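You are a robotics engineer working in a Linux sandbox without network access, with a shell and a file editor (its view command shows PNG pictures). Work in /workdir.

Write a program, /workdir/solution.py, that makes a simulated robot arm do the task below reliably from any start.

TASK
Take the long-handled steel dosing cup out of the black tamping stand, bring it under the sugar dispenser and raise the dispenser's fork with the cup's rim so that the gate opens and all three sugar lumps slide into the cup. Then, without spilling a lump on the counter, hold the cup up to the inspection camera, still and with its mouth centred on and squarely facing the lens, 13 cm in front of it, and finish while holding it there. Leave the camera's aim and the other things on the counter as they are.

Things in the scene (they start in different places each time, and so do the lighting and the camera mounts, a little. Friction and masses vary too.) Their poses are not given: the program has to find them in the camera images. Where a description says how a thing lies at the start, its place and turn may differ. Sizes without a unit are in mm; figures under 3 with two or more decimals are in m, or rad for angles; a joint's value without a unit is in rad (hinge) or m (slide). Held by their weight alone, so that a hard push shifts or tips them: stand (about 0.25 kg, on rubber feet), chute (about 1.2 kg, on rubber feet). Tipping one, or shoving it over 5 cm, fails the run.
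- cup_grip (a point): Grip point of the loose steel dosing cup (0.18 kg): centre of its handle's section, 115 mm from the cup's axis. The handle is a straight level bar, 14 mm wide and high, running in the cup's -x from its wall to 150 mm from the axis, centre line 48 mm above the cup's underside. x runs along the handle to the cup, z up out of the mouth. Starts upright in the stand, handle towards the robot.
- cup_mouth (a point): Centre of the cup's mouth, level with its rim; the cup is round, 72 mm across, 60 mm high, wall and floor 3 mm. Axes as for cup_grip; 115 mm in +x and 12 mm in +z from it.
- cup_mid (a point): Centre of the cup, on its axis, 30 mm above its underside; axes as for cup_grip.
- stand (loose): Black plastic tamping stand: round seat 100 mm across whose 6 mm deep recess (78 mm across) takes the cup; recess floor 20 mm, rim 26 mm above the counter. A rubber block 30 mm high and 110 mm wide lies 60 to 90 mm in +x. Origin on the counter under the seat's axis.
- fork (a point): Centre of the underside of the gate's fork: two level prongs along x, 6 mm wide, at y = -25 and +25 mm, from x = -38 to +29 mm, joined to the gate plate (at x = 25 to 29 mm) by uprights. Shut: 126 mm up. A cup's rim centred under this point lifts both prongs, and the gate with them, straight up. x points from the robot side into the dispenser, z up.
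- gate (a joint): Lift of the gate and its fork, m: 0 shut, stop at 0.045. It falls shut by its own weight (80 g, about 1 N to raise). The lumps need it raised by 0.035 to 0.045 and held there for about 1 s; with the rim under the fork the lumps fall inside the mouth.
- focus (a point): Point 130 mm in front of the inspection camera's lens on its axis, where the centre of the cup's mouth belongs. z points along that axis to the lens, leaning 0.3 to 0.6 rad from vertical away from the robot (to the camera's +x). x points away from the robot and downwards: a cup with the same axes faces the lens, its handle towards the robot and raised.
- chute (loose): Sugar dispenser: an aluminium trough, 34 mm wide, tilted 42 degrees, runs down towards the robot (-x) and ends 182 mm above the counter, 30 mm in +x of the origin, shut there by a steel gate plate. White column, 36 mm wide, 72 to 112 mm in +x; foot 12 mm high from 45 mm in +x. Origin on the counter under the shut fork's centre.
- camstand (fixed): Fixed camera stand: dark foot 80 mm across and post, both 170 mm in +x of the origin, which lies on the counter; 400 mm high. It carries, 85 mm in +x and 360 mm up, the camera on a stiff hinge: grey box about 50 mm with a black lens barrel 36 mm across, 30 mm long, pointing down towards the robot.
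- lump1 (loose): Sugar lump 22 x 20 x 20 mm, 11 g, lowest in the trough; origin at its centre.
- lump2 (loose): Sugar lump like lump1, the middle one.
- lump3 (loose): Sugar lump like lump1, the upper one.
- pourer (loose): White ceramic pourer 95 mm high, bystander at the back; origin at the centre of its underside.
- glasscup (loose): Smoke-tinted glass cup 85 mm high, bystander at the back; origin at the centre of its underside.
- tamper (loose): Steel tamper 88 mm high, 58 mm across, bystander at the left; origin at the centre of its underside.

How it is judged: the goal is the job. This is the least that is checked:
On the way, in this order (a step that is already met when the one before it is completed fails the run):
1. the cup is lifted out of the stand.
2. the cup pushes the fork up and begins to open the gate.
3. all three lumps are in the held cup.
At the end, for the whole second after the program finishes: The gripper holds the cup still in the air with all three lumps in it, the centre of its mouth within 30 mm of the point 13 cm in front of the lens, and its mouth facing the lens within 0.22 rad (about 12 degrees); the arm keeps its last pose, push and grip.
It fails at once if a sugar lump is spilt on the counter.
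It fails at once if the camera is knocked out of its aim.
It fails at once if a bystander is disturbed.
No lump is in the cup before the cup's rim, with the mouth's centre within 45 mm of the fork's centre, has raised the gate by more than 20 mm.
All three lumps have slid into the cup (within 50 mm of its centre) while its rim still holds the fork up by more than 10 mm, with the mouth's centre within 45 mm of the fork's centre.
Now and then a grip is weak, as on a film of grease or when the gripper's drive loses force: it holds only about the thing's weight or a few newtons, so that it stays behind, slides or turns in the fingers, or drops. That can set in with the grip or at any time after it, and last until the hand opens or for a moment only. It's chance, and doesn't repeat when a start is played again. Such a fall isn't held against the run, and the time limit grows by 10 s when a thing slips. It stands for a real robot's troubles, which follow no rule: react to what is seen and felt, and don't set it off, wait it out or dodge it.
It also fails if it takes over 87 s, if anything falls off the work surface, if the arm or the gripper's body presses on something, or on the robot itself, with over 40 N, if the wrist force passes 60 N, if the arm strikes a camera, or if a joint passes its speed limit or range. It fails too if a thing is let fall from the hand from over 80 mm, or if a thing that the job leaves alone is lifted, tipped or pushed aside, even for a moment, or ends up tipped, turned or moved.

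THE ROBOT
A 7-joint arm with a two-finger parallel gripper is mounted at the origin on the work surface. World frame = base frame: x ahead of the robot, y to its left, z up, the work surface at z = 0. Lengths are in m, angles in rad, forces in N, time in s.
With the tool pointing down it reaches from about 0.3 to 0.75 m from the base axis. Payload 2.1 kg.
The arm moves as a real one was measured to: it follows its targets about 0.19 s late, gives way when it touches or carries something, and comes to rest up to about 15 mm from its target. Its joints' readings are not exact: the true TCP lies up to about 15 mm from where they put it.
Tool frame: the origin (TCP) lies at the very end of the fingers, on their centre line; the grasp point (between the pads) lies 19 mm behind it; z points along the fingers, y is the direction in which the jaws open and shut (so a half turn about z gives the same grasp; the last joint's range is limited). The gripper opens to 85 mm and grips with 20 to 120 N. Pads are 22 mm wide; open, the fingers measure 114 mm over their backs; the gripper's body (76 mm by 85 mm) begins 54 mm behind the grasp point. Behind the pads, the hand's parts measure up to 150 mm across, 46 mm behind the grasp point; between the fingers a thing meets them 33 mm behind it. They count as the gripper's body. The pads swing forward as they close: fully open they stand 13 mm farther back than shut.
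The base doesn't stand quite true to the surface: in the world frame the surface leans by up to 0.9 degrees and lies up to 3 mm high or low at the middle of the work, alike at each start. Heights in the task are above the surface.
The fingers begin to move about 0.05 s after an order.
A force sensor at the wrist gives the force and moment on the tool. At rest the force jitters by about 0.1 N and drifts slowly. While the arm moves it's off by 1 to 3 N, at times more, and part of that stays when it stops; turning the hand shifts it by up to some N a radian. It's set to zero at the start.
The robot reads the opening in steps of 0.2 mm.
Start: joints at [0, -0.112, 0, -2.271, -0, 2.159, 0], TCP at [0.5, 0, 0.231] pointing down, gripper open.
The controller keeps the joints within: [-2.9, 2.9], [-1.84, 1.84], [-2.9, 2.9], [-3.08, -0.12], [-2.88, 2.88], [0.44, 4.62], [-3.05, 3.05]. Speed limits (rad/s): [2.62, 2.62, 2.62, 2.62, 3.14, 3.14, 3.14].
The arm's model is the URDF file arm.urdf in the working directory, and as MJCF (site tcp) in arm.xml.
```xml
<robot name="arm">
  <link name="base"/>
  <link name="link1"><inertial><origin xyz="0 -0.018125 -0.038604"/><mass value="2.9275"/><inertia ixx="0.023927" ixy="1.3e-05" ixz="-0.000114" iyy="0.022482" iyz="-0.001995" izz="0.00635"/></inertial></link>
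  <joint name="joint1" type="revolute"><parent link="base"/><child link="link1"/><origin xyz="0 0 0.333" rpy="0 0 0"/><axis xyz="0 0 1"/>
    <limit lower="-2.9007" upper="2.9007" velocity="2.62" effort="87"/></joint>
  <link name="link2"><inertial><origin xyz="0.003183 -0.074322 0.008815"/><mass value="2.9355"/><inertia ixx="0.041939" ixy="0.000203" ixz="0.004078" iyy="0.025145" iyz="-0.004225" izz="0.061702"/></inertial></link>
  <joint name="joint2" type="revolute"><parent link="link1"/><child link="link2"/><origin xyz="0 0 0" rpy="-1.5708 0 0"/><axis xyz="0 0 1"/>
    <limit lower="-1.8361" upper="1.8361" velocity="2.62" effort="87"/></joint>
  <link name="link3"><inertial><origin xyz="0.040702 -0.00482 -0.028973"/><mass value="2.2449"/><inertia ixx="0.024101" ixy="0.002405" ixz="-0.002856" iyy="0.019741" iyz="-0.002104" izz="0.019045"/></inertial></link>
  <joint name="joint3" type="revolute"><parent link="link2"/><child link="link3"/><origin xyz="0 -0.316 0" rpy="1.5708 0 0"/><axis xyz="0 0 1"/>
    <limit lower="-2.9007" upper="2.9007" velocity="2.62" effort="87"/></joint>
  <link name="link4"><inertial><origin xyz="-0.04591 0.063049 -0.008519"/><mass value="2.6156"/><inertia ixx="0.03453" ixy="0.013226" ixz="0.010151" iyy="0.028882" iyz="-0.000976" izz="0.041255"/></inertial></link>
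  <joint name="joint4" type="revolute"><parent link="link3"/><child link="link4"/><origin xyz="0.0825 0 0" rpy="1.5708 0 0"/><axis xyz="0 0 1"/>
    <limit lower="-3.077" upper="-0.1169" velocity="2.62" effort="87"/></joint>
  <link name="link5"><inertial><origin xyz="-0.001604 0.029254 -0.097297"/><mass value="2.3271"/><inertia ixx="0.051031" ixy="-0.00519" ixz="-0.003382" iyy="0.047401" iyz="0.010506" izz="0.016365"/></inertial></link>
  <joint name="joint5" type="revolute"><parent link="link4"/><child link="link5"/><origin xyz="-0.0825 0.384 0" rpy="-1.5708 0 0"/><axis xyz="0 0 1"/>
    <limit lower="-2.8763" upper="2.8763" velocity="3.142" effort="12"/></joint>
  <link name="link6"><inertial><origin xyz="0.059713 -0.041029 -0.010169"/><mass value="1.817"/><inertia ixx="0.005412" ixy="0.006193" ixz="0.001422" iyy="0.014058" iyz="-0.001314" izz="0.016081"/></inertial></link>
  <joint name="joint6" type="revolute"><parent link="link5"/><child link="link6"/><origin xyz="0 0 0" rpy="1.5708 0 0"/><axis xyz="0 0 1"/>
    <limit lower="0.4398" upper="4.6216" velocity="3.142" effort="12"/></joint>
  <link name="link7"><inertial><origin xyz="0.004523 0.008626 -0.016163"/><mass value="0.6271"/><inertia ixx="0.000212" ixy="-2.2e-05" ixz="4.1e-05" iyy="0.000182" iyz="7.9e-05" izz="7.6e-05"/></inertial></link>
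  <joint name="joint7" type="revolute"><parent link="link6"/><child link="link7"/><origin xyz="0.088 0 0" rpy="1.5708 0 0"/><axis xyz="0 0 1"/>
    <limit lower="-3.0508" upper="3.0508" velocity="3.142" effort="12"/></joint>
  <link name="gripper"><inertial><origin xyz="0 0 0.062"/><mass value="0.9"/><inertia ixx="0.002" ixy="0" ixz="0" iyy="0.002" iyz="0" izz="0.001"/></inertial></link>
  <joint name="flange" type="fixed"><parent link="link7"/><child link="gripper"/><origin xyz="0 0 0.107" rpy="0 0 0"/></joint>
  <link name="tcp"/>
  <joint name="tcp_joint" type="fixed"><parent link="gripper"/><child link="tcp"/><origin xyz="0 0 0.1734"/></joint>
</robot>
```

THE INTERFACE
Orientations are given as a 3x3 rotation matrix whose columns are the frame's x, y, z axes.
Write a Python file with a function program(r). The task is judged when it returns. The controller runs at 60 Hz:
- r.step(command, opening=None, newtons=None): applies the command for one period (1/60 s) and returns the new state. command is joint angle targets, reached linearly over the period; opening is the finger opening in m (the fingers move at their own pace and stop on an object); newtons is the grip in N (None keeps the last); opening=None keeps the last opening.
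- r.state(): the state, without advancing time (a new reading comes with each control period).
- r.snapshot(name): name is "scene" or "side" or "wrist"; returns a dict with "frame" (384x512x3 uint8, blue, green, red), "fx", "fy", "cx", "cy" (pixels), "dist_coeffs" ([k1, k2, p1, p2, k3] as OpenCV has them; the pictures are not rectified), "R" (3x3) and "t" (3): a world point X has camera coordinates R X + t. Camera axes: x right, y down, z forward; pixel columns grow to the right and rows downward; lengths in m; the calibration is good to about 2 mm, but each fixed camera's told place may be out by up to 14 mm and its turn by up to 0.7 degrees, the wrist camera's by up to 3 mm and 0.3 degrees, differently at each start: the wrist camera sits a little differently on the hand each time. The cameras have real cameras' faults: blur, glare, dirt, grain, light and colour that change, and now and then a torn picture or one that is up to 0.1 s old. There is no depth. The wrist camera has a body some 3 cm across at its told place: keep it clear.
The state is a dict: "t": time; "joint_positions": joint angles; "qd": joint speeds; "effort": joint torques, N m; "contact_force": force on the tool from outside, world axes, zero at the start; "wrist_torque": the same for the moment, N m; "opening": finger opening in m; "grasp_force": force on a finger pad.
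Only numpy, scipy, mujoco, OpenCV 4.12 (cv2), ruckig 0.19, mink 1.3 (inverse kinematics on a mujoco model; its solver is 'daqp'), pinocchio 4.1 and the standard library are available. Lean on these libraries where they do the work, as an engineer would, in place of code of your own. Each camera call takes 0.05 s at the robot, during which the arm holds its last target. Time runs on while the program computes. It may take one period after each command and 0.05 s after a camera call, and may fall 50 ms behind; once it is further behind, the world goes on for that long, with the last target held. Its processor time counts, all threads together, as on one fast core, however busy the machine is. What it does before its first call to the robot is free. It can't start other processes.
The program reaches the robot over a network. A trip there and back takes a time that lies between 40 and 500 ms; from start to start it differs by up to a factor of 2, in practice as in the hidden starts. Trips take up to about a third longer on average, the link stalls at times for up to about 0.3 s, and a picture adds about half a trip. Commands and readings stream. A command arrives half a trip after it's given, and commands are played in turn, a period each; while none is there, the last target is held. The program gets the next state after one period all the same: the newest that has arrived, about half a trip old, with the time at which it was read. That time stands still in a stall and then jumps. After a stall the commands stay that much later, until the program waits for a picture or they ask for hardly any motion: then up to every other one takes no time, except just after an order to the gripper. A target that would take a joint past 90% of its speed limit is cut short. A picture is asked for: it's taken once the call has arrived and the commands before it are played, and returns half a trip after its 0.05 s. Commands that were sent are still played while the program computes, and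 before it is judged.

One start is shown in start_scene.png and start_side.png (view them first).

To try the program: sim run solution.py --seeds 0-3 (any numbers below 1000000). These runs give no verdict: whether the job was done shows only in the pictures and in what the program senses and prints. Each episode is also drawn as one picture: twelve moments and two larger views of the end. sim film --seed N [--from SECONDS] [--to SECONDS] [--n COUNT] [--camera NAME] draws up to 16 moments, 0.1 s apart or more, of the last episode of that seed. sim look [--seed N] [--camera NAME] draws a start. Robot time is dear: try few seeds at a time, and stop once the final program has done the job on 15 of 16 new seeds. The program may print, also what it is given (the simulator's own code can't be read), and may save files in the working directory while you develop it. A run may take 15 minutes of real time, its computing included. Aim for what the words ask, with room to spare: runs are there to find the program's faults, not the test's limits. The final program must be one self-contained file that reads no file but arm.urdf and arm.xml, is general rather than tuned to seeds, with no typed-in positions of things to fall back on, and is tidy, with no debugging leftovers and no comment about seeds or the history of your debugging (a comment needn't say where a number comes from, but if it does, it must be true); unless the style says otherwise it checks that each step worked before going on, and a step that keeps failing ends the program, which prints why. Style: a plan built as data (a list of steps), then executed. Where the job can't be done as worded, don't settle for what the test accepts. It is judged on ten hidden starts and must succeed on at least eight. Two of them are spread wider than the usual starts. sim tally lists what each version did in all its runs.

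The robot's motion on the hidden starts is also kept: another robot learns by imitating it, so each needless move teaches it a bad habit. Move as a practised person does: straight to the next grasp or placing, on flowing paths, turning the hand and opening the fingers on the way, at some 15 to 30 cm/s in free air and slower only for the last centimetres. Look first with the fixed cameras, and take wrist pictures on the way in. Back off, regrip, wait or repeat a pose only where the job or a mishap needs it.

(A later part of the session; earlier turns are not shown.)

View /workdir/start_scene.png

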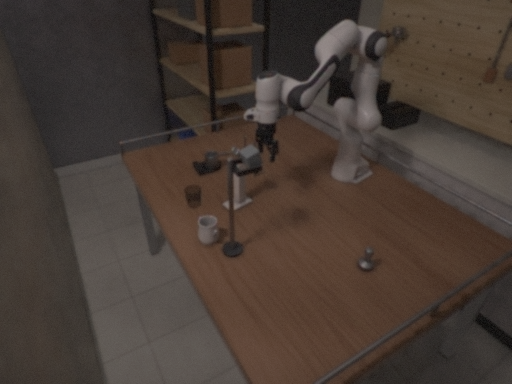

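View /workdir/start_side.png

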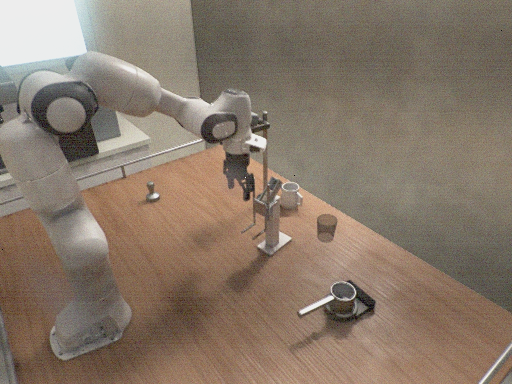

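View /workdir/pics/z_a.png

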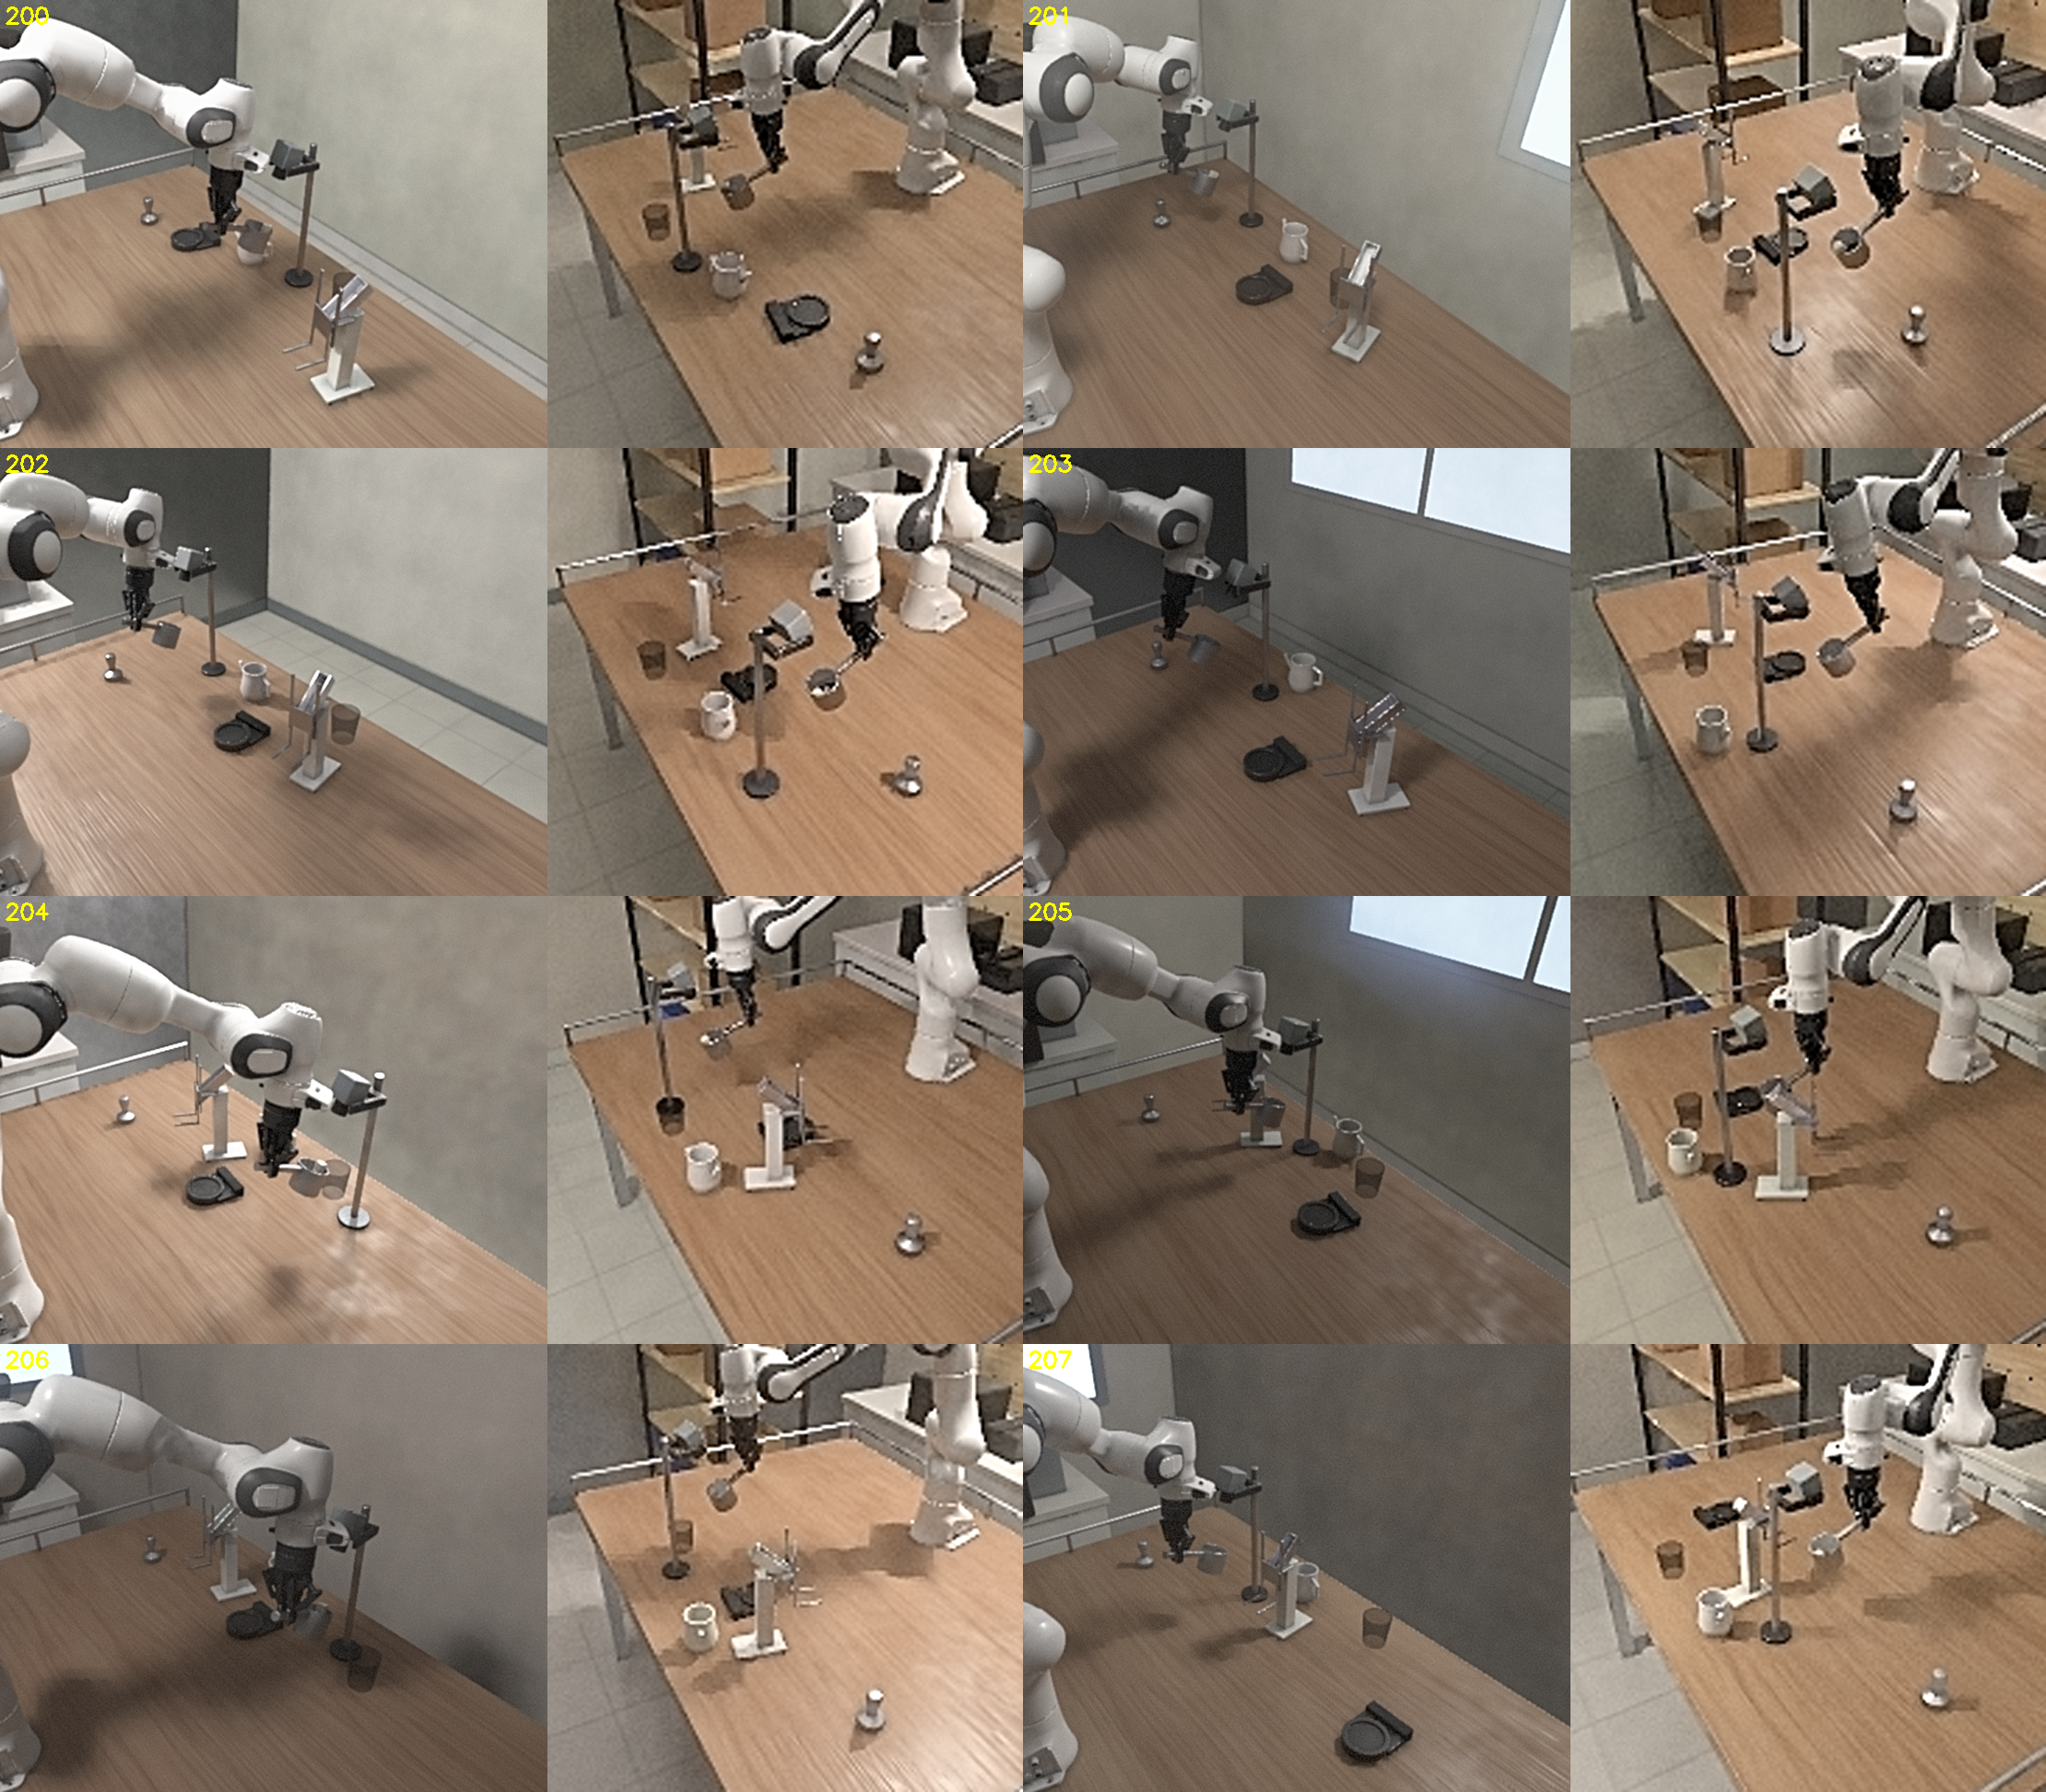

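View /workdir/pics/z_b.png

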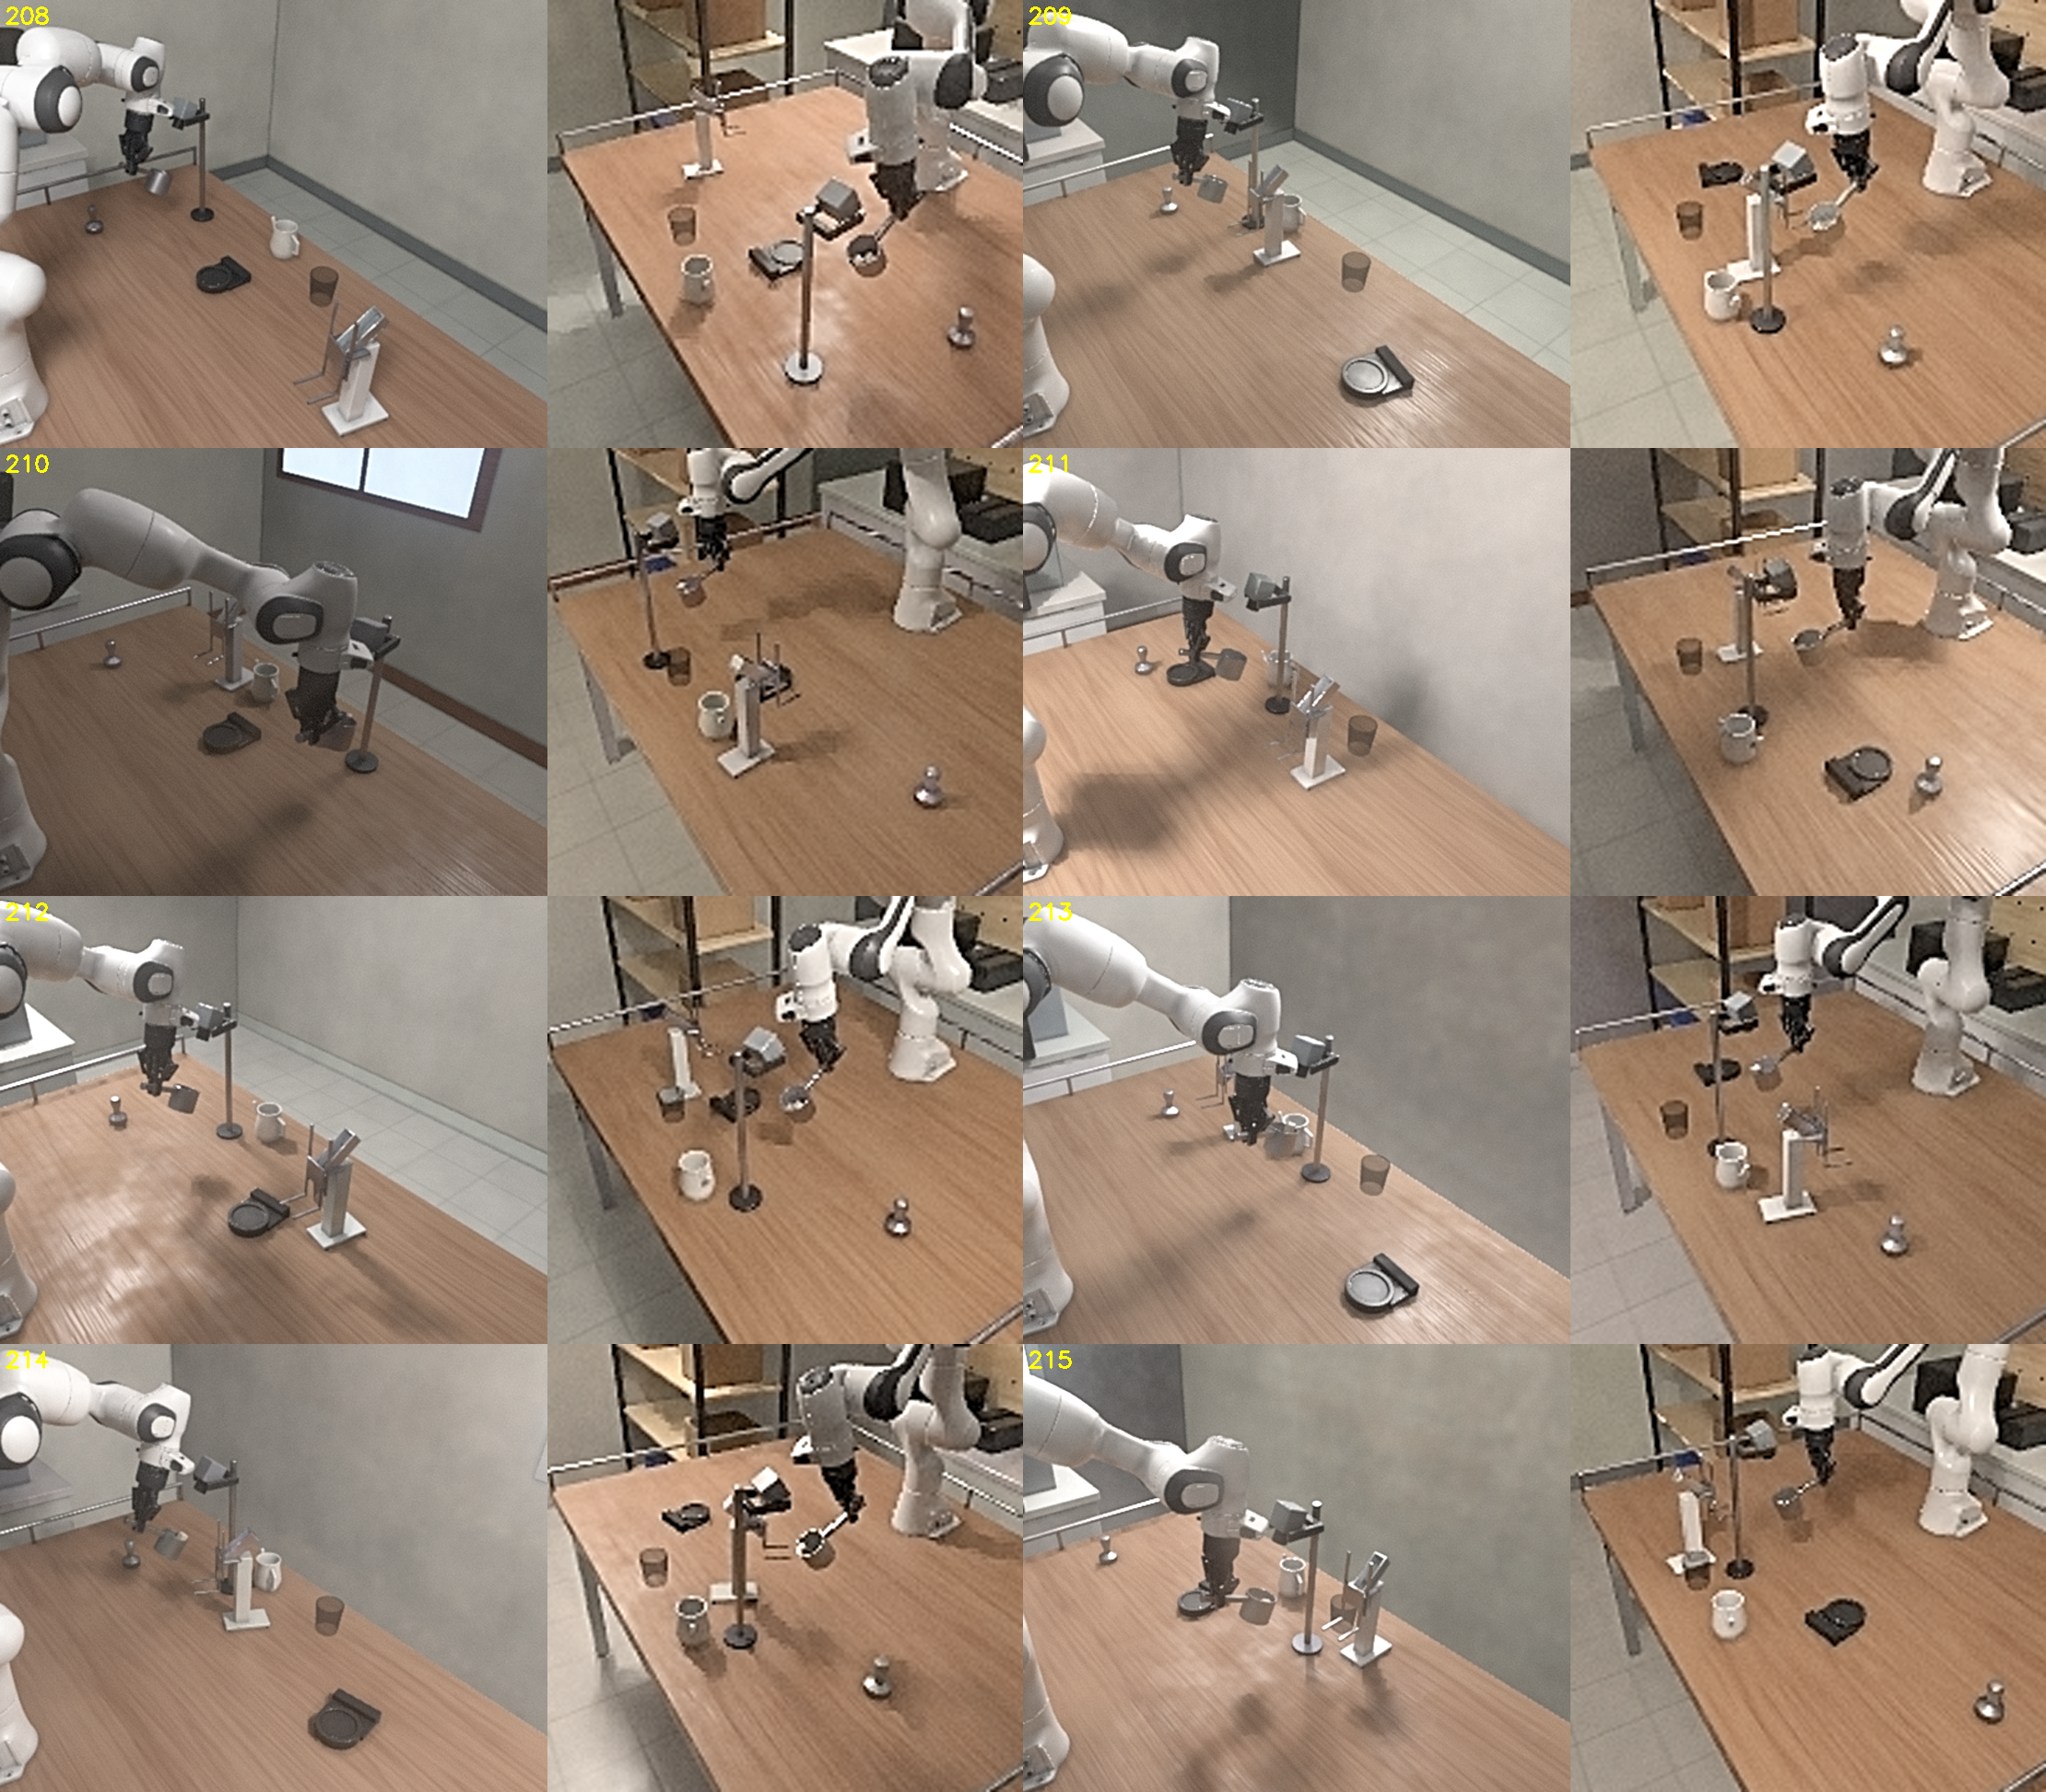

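```bash
cd /workdir && export OMP_NUM_THREADS=1 OPENBLAS_NUM_THREADS=1 && cat dev/cap0.py; sim tally dev/cap0.py | tail -8; ls dev | head -80; ls data 2>/dev/null | grep 201; cat dev/verify.py | head -40
```

```text
import pickle, os, numpy as np
def program(r):
    out=[]
    for k in range(2):
        for n in ("scene","side","wrist"):
            p=r.snapshot(n); out.append((n,p,r.state())); 
    i=int(abs(out[0][1]['t'][0])*1e9)%1000000
    pickle.dump(out,open(f"data/tmp_{i}.pkl","wb"))
    print("saved",f"data/tmp_{i}.pkl", r.state()['t'])
version 20, dev/recorded.py: 1 runs, on seeds 13; peak wrist force 3 N, highest fall 53 mm, largest shift of a thing to be left alone 0 mm
version 21, dev/recorded.py: 1 runs, on seeds 14; peak wrist force 4 N, highest fall 62 mm, largest shift of a thing to be left alone 0 mm
version 22, dev/recorded.py: 1 runs, on seeds 15; peak wrist force 4 N, highest fall 49 mm, largest shift of a thing to be left alone 0 mm
version 23, dev/recorded.py: 4 runs, on seeds 19-21,55; peak wrist force 4 N, highest fall 62 mm, largest shift of a thing to be left alone 1 mm
version 24, solution.py: 4 runs, on seeds 100-103; peak wrist force 3 N, highest fall 48 mm, largest shift of a thing to be left alone 0 mm
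version 25, dev/recorded.py: 1 runs, on seeds 45; peak wrist force 4 N, highest fall 60 mm, largest shift of a thing to be left alone 0 mm
version 26, dev/recorded.py: 4 runs, on seeds 15,21,25,45; peak wrist force 4 N, highest fall 64 mm, largest shift of a thing to be left alone 0 mm
version 27, solution.py: 16 runs, on seeds 200-215; peak wrist force 4 N, highest fall 62 mm, largest shift of a thing to be left alone 1 mm
cap0.py
check.sh
end.py
ends.py
final_candidate.py
fits.py
go.sh
ident.py
ident2.py
inj.py
inj_a.py
inj_b.py
inj_brief.py
inj_c.py
inj_d.py
inj_drop.py
inj_lift.py
inj_mid.py
kin.py
knob.py
mk.sh
mock.py
mom.py
mont.py
plot.py
recorded.py
ren.py
shapefit.py
sig.py
sig2.py
survey.py
survey_plan.py
t.py
t_conv.py
t_false.py
t_first.py
t_head.py
t_looks.py
t_multi.py
t_plan.py
t_ray.py
t_search.py
t_survey.py
t_yaw.py
template.py
top.py
tri.py
v1.py
v2a.py
verify.py
vision.py
viz.py
wrap_tail.py
x1.py
z.py
s201.pkl
"""Re-fit camera and cup to the simulator's own end frames."""
import sys,glob,subprocess,re
from fits import *
def crop(s,p,pt,label,half,out=330,wire=(),extra=()):
    c=s.project(p,pt[None])[0]; k=out/2/half; A=np.float32([[k,0,out/2-k*c[0]],[0,k,out/2-k*c[1]]])
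    im=cv2.warpAffine(p.frame,A,(out,out),flags=cv2.INTER_CUBIC).astype(np.float32); im=np.uint8(np.clip(im/np.percentile(im,99.5)*240,0,255)); cv2.putText(im,label,(5,18),0,.5,(0,255,255),1)
    if wire:
        for a in s.outline(p,wire).pixels[::2]@A[:,:2].T+A[:,2]: cv2.circle(im,tuple(np.round(a*8).astype(int)),4,(0,255,0),-1,cv2.LINE_AA,3)
    for X in extra: cv2.drawMarker(im,tuple((s.project(p,X[None])[0]@A[:,:2].T+A[:,2]).round().astype(int)),(0,0,255),0,7)
    return im
ims=[]
for seed in sys.argv[1:]:
    d=L(f's{seed}')
    class R:
        def state(s): return d[0][2]
        def snapshot(s,n): return next(p for m,p,_ in d if m==n)
    j=S.Job(R()); j.find_things(); s=j.scene
    side=cv2.imread(max(glob.glob(f'pics/film_*_{seed}.png'),key=lambda f:int(f.split('_')[1])))[675:,600:]; scene=cv2.imread(f'pics/end_{seed}.png')[:,:600]
    q=j.arm.solve(j.focus_pose()@S.GRIP_IN_CUP@S.pose(pitch=-j.lean-.1)@np.linalg.inv(S.GRASP),Q0,60).copy(); P=[]
    for n,im in(('side',side),('scene',scene)):
        sh=dict(R().snapshot(n)); k=600/512; sh.update(frame=cv2.GaussianBlur(im,(0,0),.5),fx=sh['fx']*k,fy=sh['fy']*k,cx=(sh['cx']+.5)*k-.5,cy=(sh['cy']+.5)*k-.5); P.append(S.Picture(n,sh,q))
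    s.mount('cup',S.pose((0,0,-5))); s.doubt('side',[.001]*6); s.doubt('scene',[.001]*6); s.update(P,('post','column','stand')); s.search_aim(P+list(j.views)); s.update(P+list(j.views),('post','camera')); s.doubt('head',[.05]); c=s.update(P,('post','camera'))
    s.arrange(q); F=s.frame('head')@S.pose((0,0,-.16)); s.mount('cup',np.linalg.inv(s.frame('stand'))@F); own=s.freedoms('cup'); s.mean[own]=0
    def sc(o): s.mean[own[:3]]=o; return sum(s.match(p,('cup','handle'),0)[0] for p in P)
    s.mean[own[:3]]=max(np.mgrid[-4:5,-4:5,-4:5].reshape(3,-1).T*.01,key=sc); s.forget(own,(.01,.01,.01,.1,.1,.1)); s.update(P,('cup',)); s.forget(own,(.005,.005,.005,.1,.1,.1)); cc=s.update(P,('cup',)); s.arrange(q)
    dist,ang=S.mismatch(s.frame('cup'),s.frame('head')@S.pose((0,0,-.16))); print(seed,f'mouth {dist*1e3:.0f} mm, {ang:.2f} rad off; clarity camera {c["camera"]:.2f} cup {cc["cup"]:.2f}')
    mid=(s.frame('head')@[0,0,-.08,1])[:3]
    for p in P: ims.append(crop(s,p,mid,f'{seed} {p.name}',62,wire=('bracket','head'),extra=[F[:3,3]]))
    for p in P: ims.append(crop(s,p,F[:3,3],'cup',20))
    for p in P: ims.append(crop(s,p,(s.frame('trough')@[.03,0,0,1])[:3],'trough',28))
sheet('pics/z.png',ims,6)
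```

```bash
cd /workdir && export OMP_NUM_THREADS=1 OPENBLAS_NUM_THREADS=1 && python - <<'E'
import pickle,cv2,numpy as np
d=pickle.load(open('data/s201.pkl','rb'))
st=next(p for n,p,_ in d if n=='side')['frame']
st=cv2.resize(st,(600,450),interpolation=cv2.INTER_CUBIC)
en=cv2.imread('pics/film_110_201.png')[675:,600:]
def c(im):
    t=cv2.resize(im[215:295,350:430],None,fx=8,fy=8,interpolation=cv2.INTER_CUBIC).astype(float)
    return np.uint8(np.clip(t/np.percentile(t,99.8)*245,0,255))
a,b=c(st),c(en)
cv2.putText(a,'201 start',(5,25),0,.8,(0,255,255),2);cv2.putText(b,'201 end',(5,25),0,.8,(0,255,255),2)
cv2.imwrite('pics/z.png',np.hstack([a,b]))
E
```

View /workdir/pics/z.png

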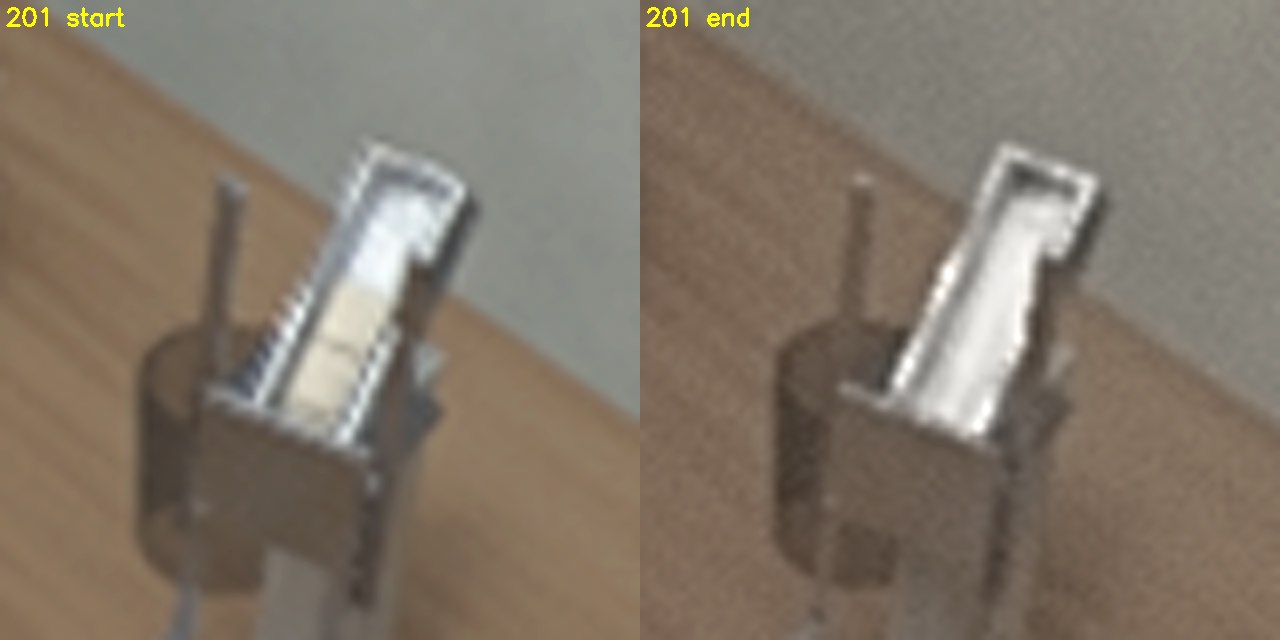

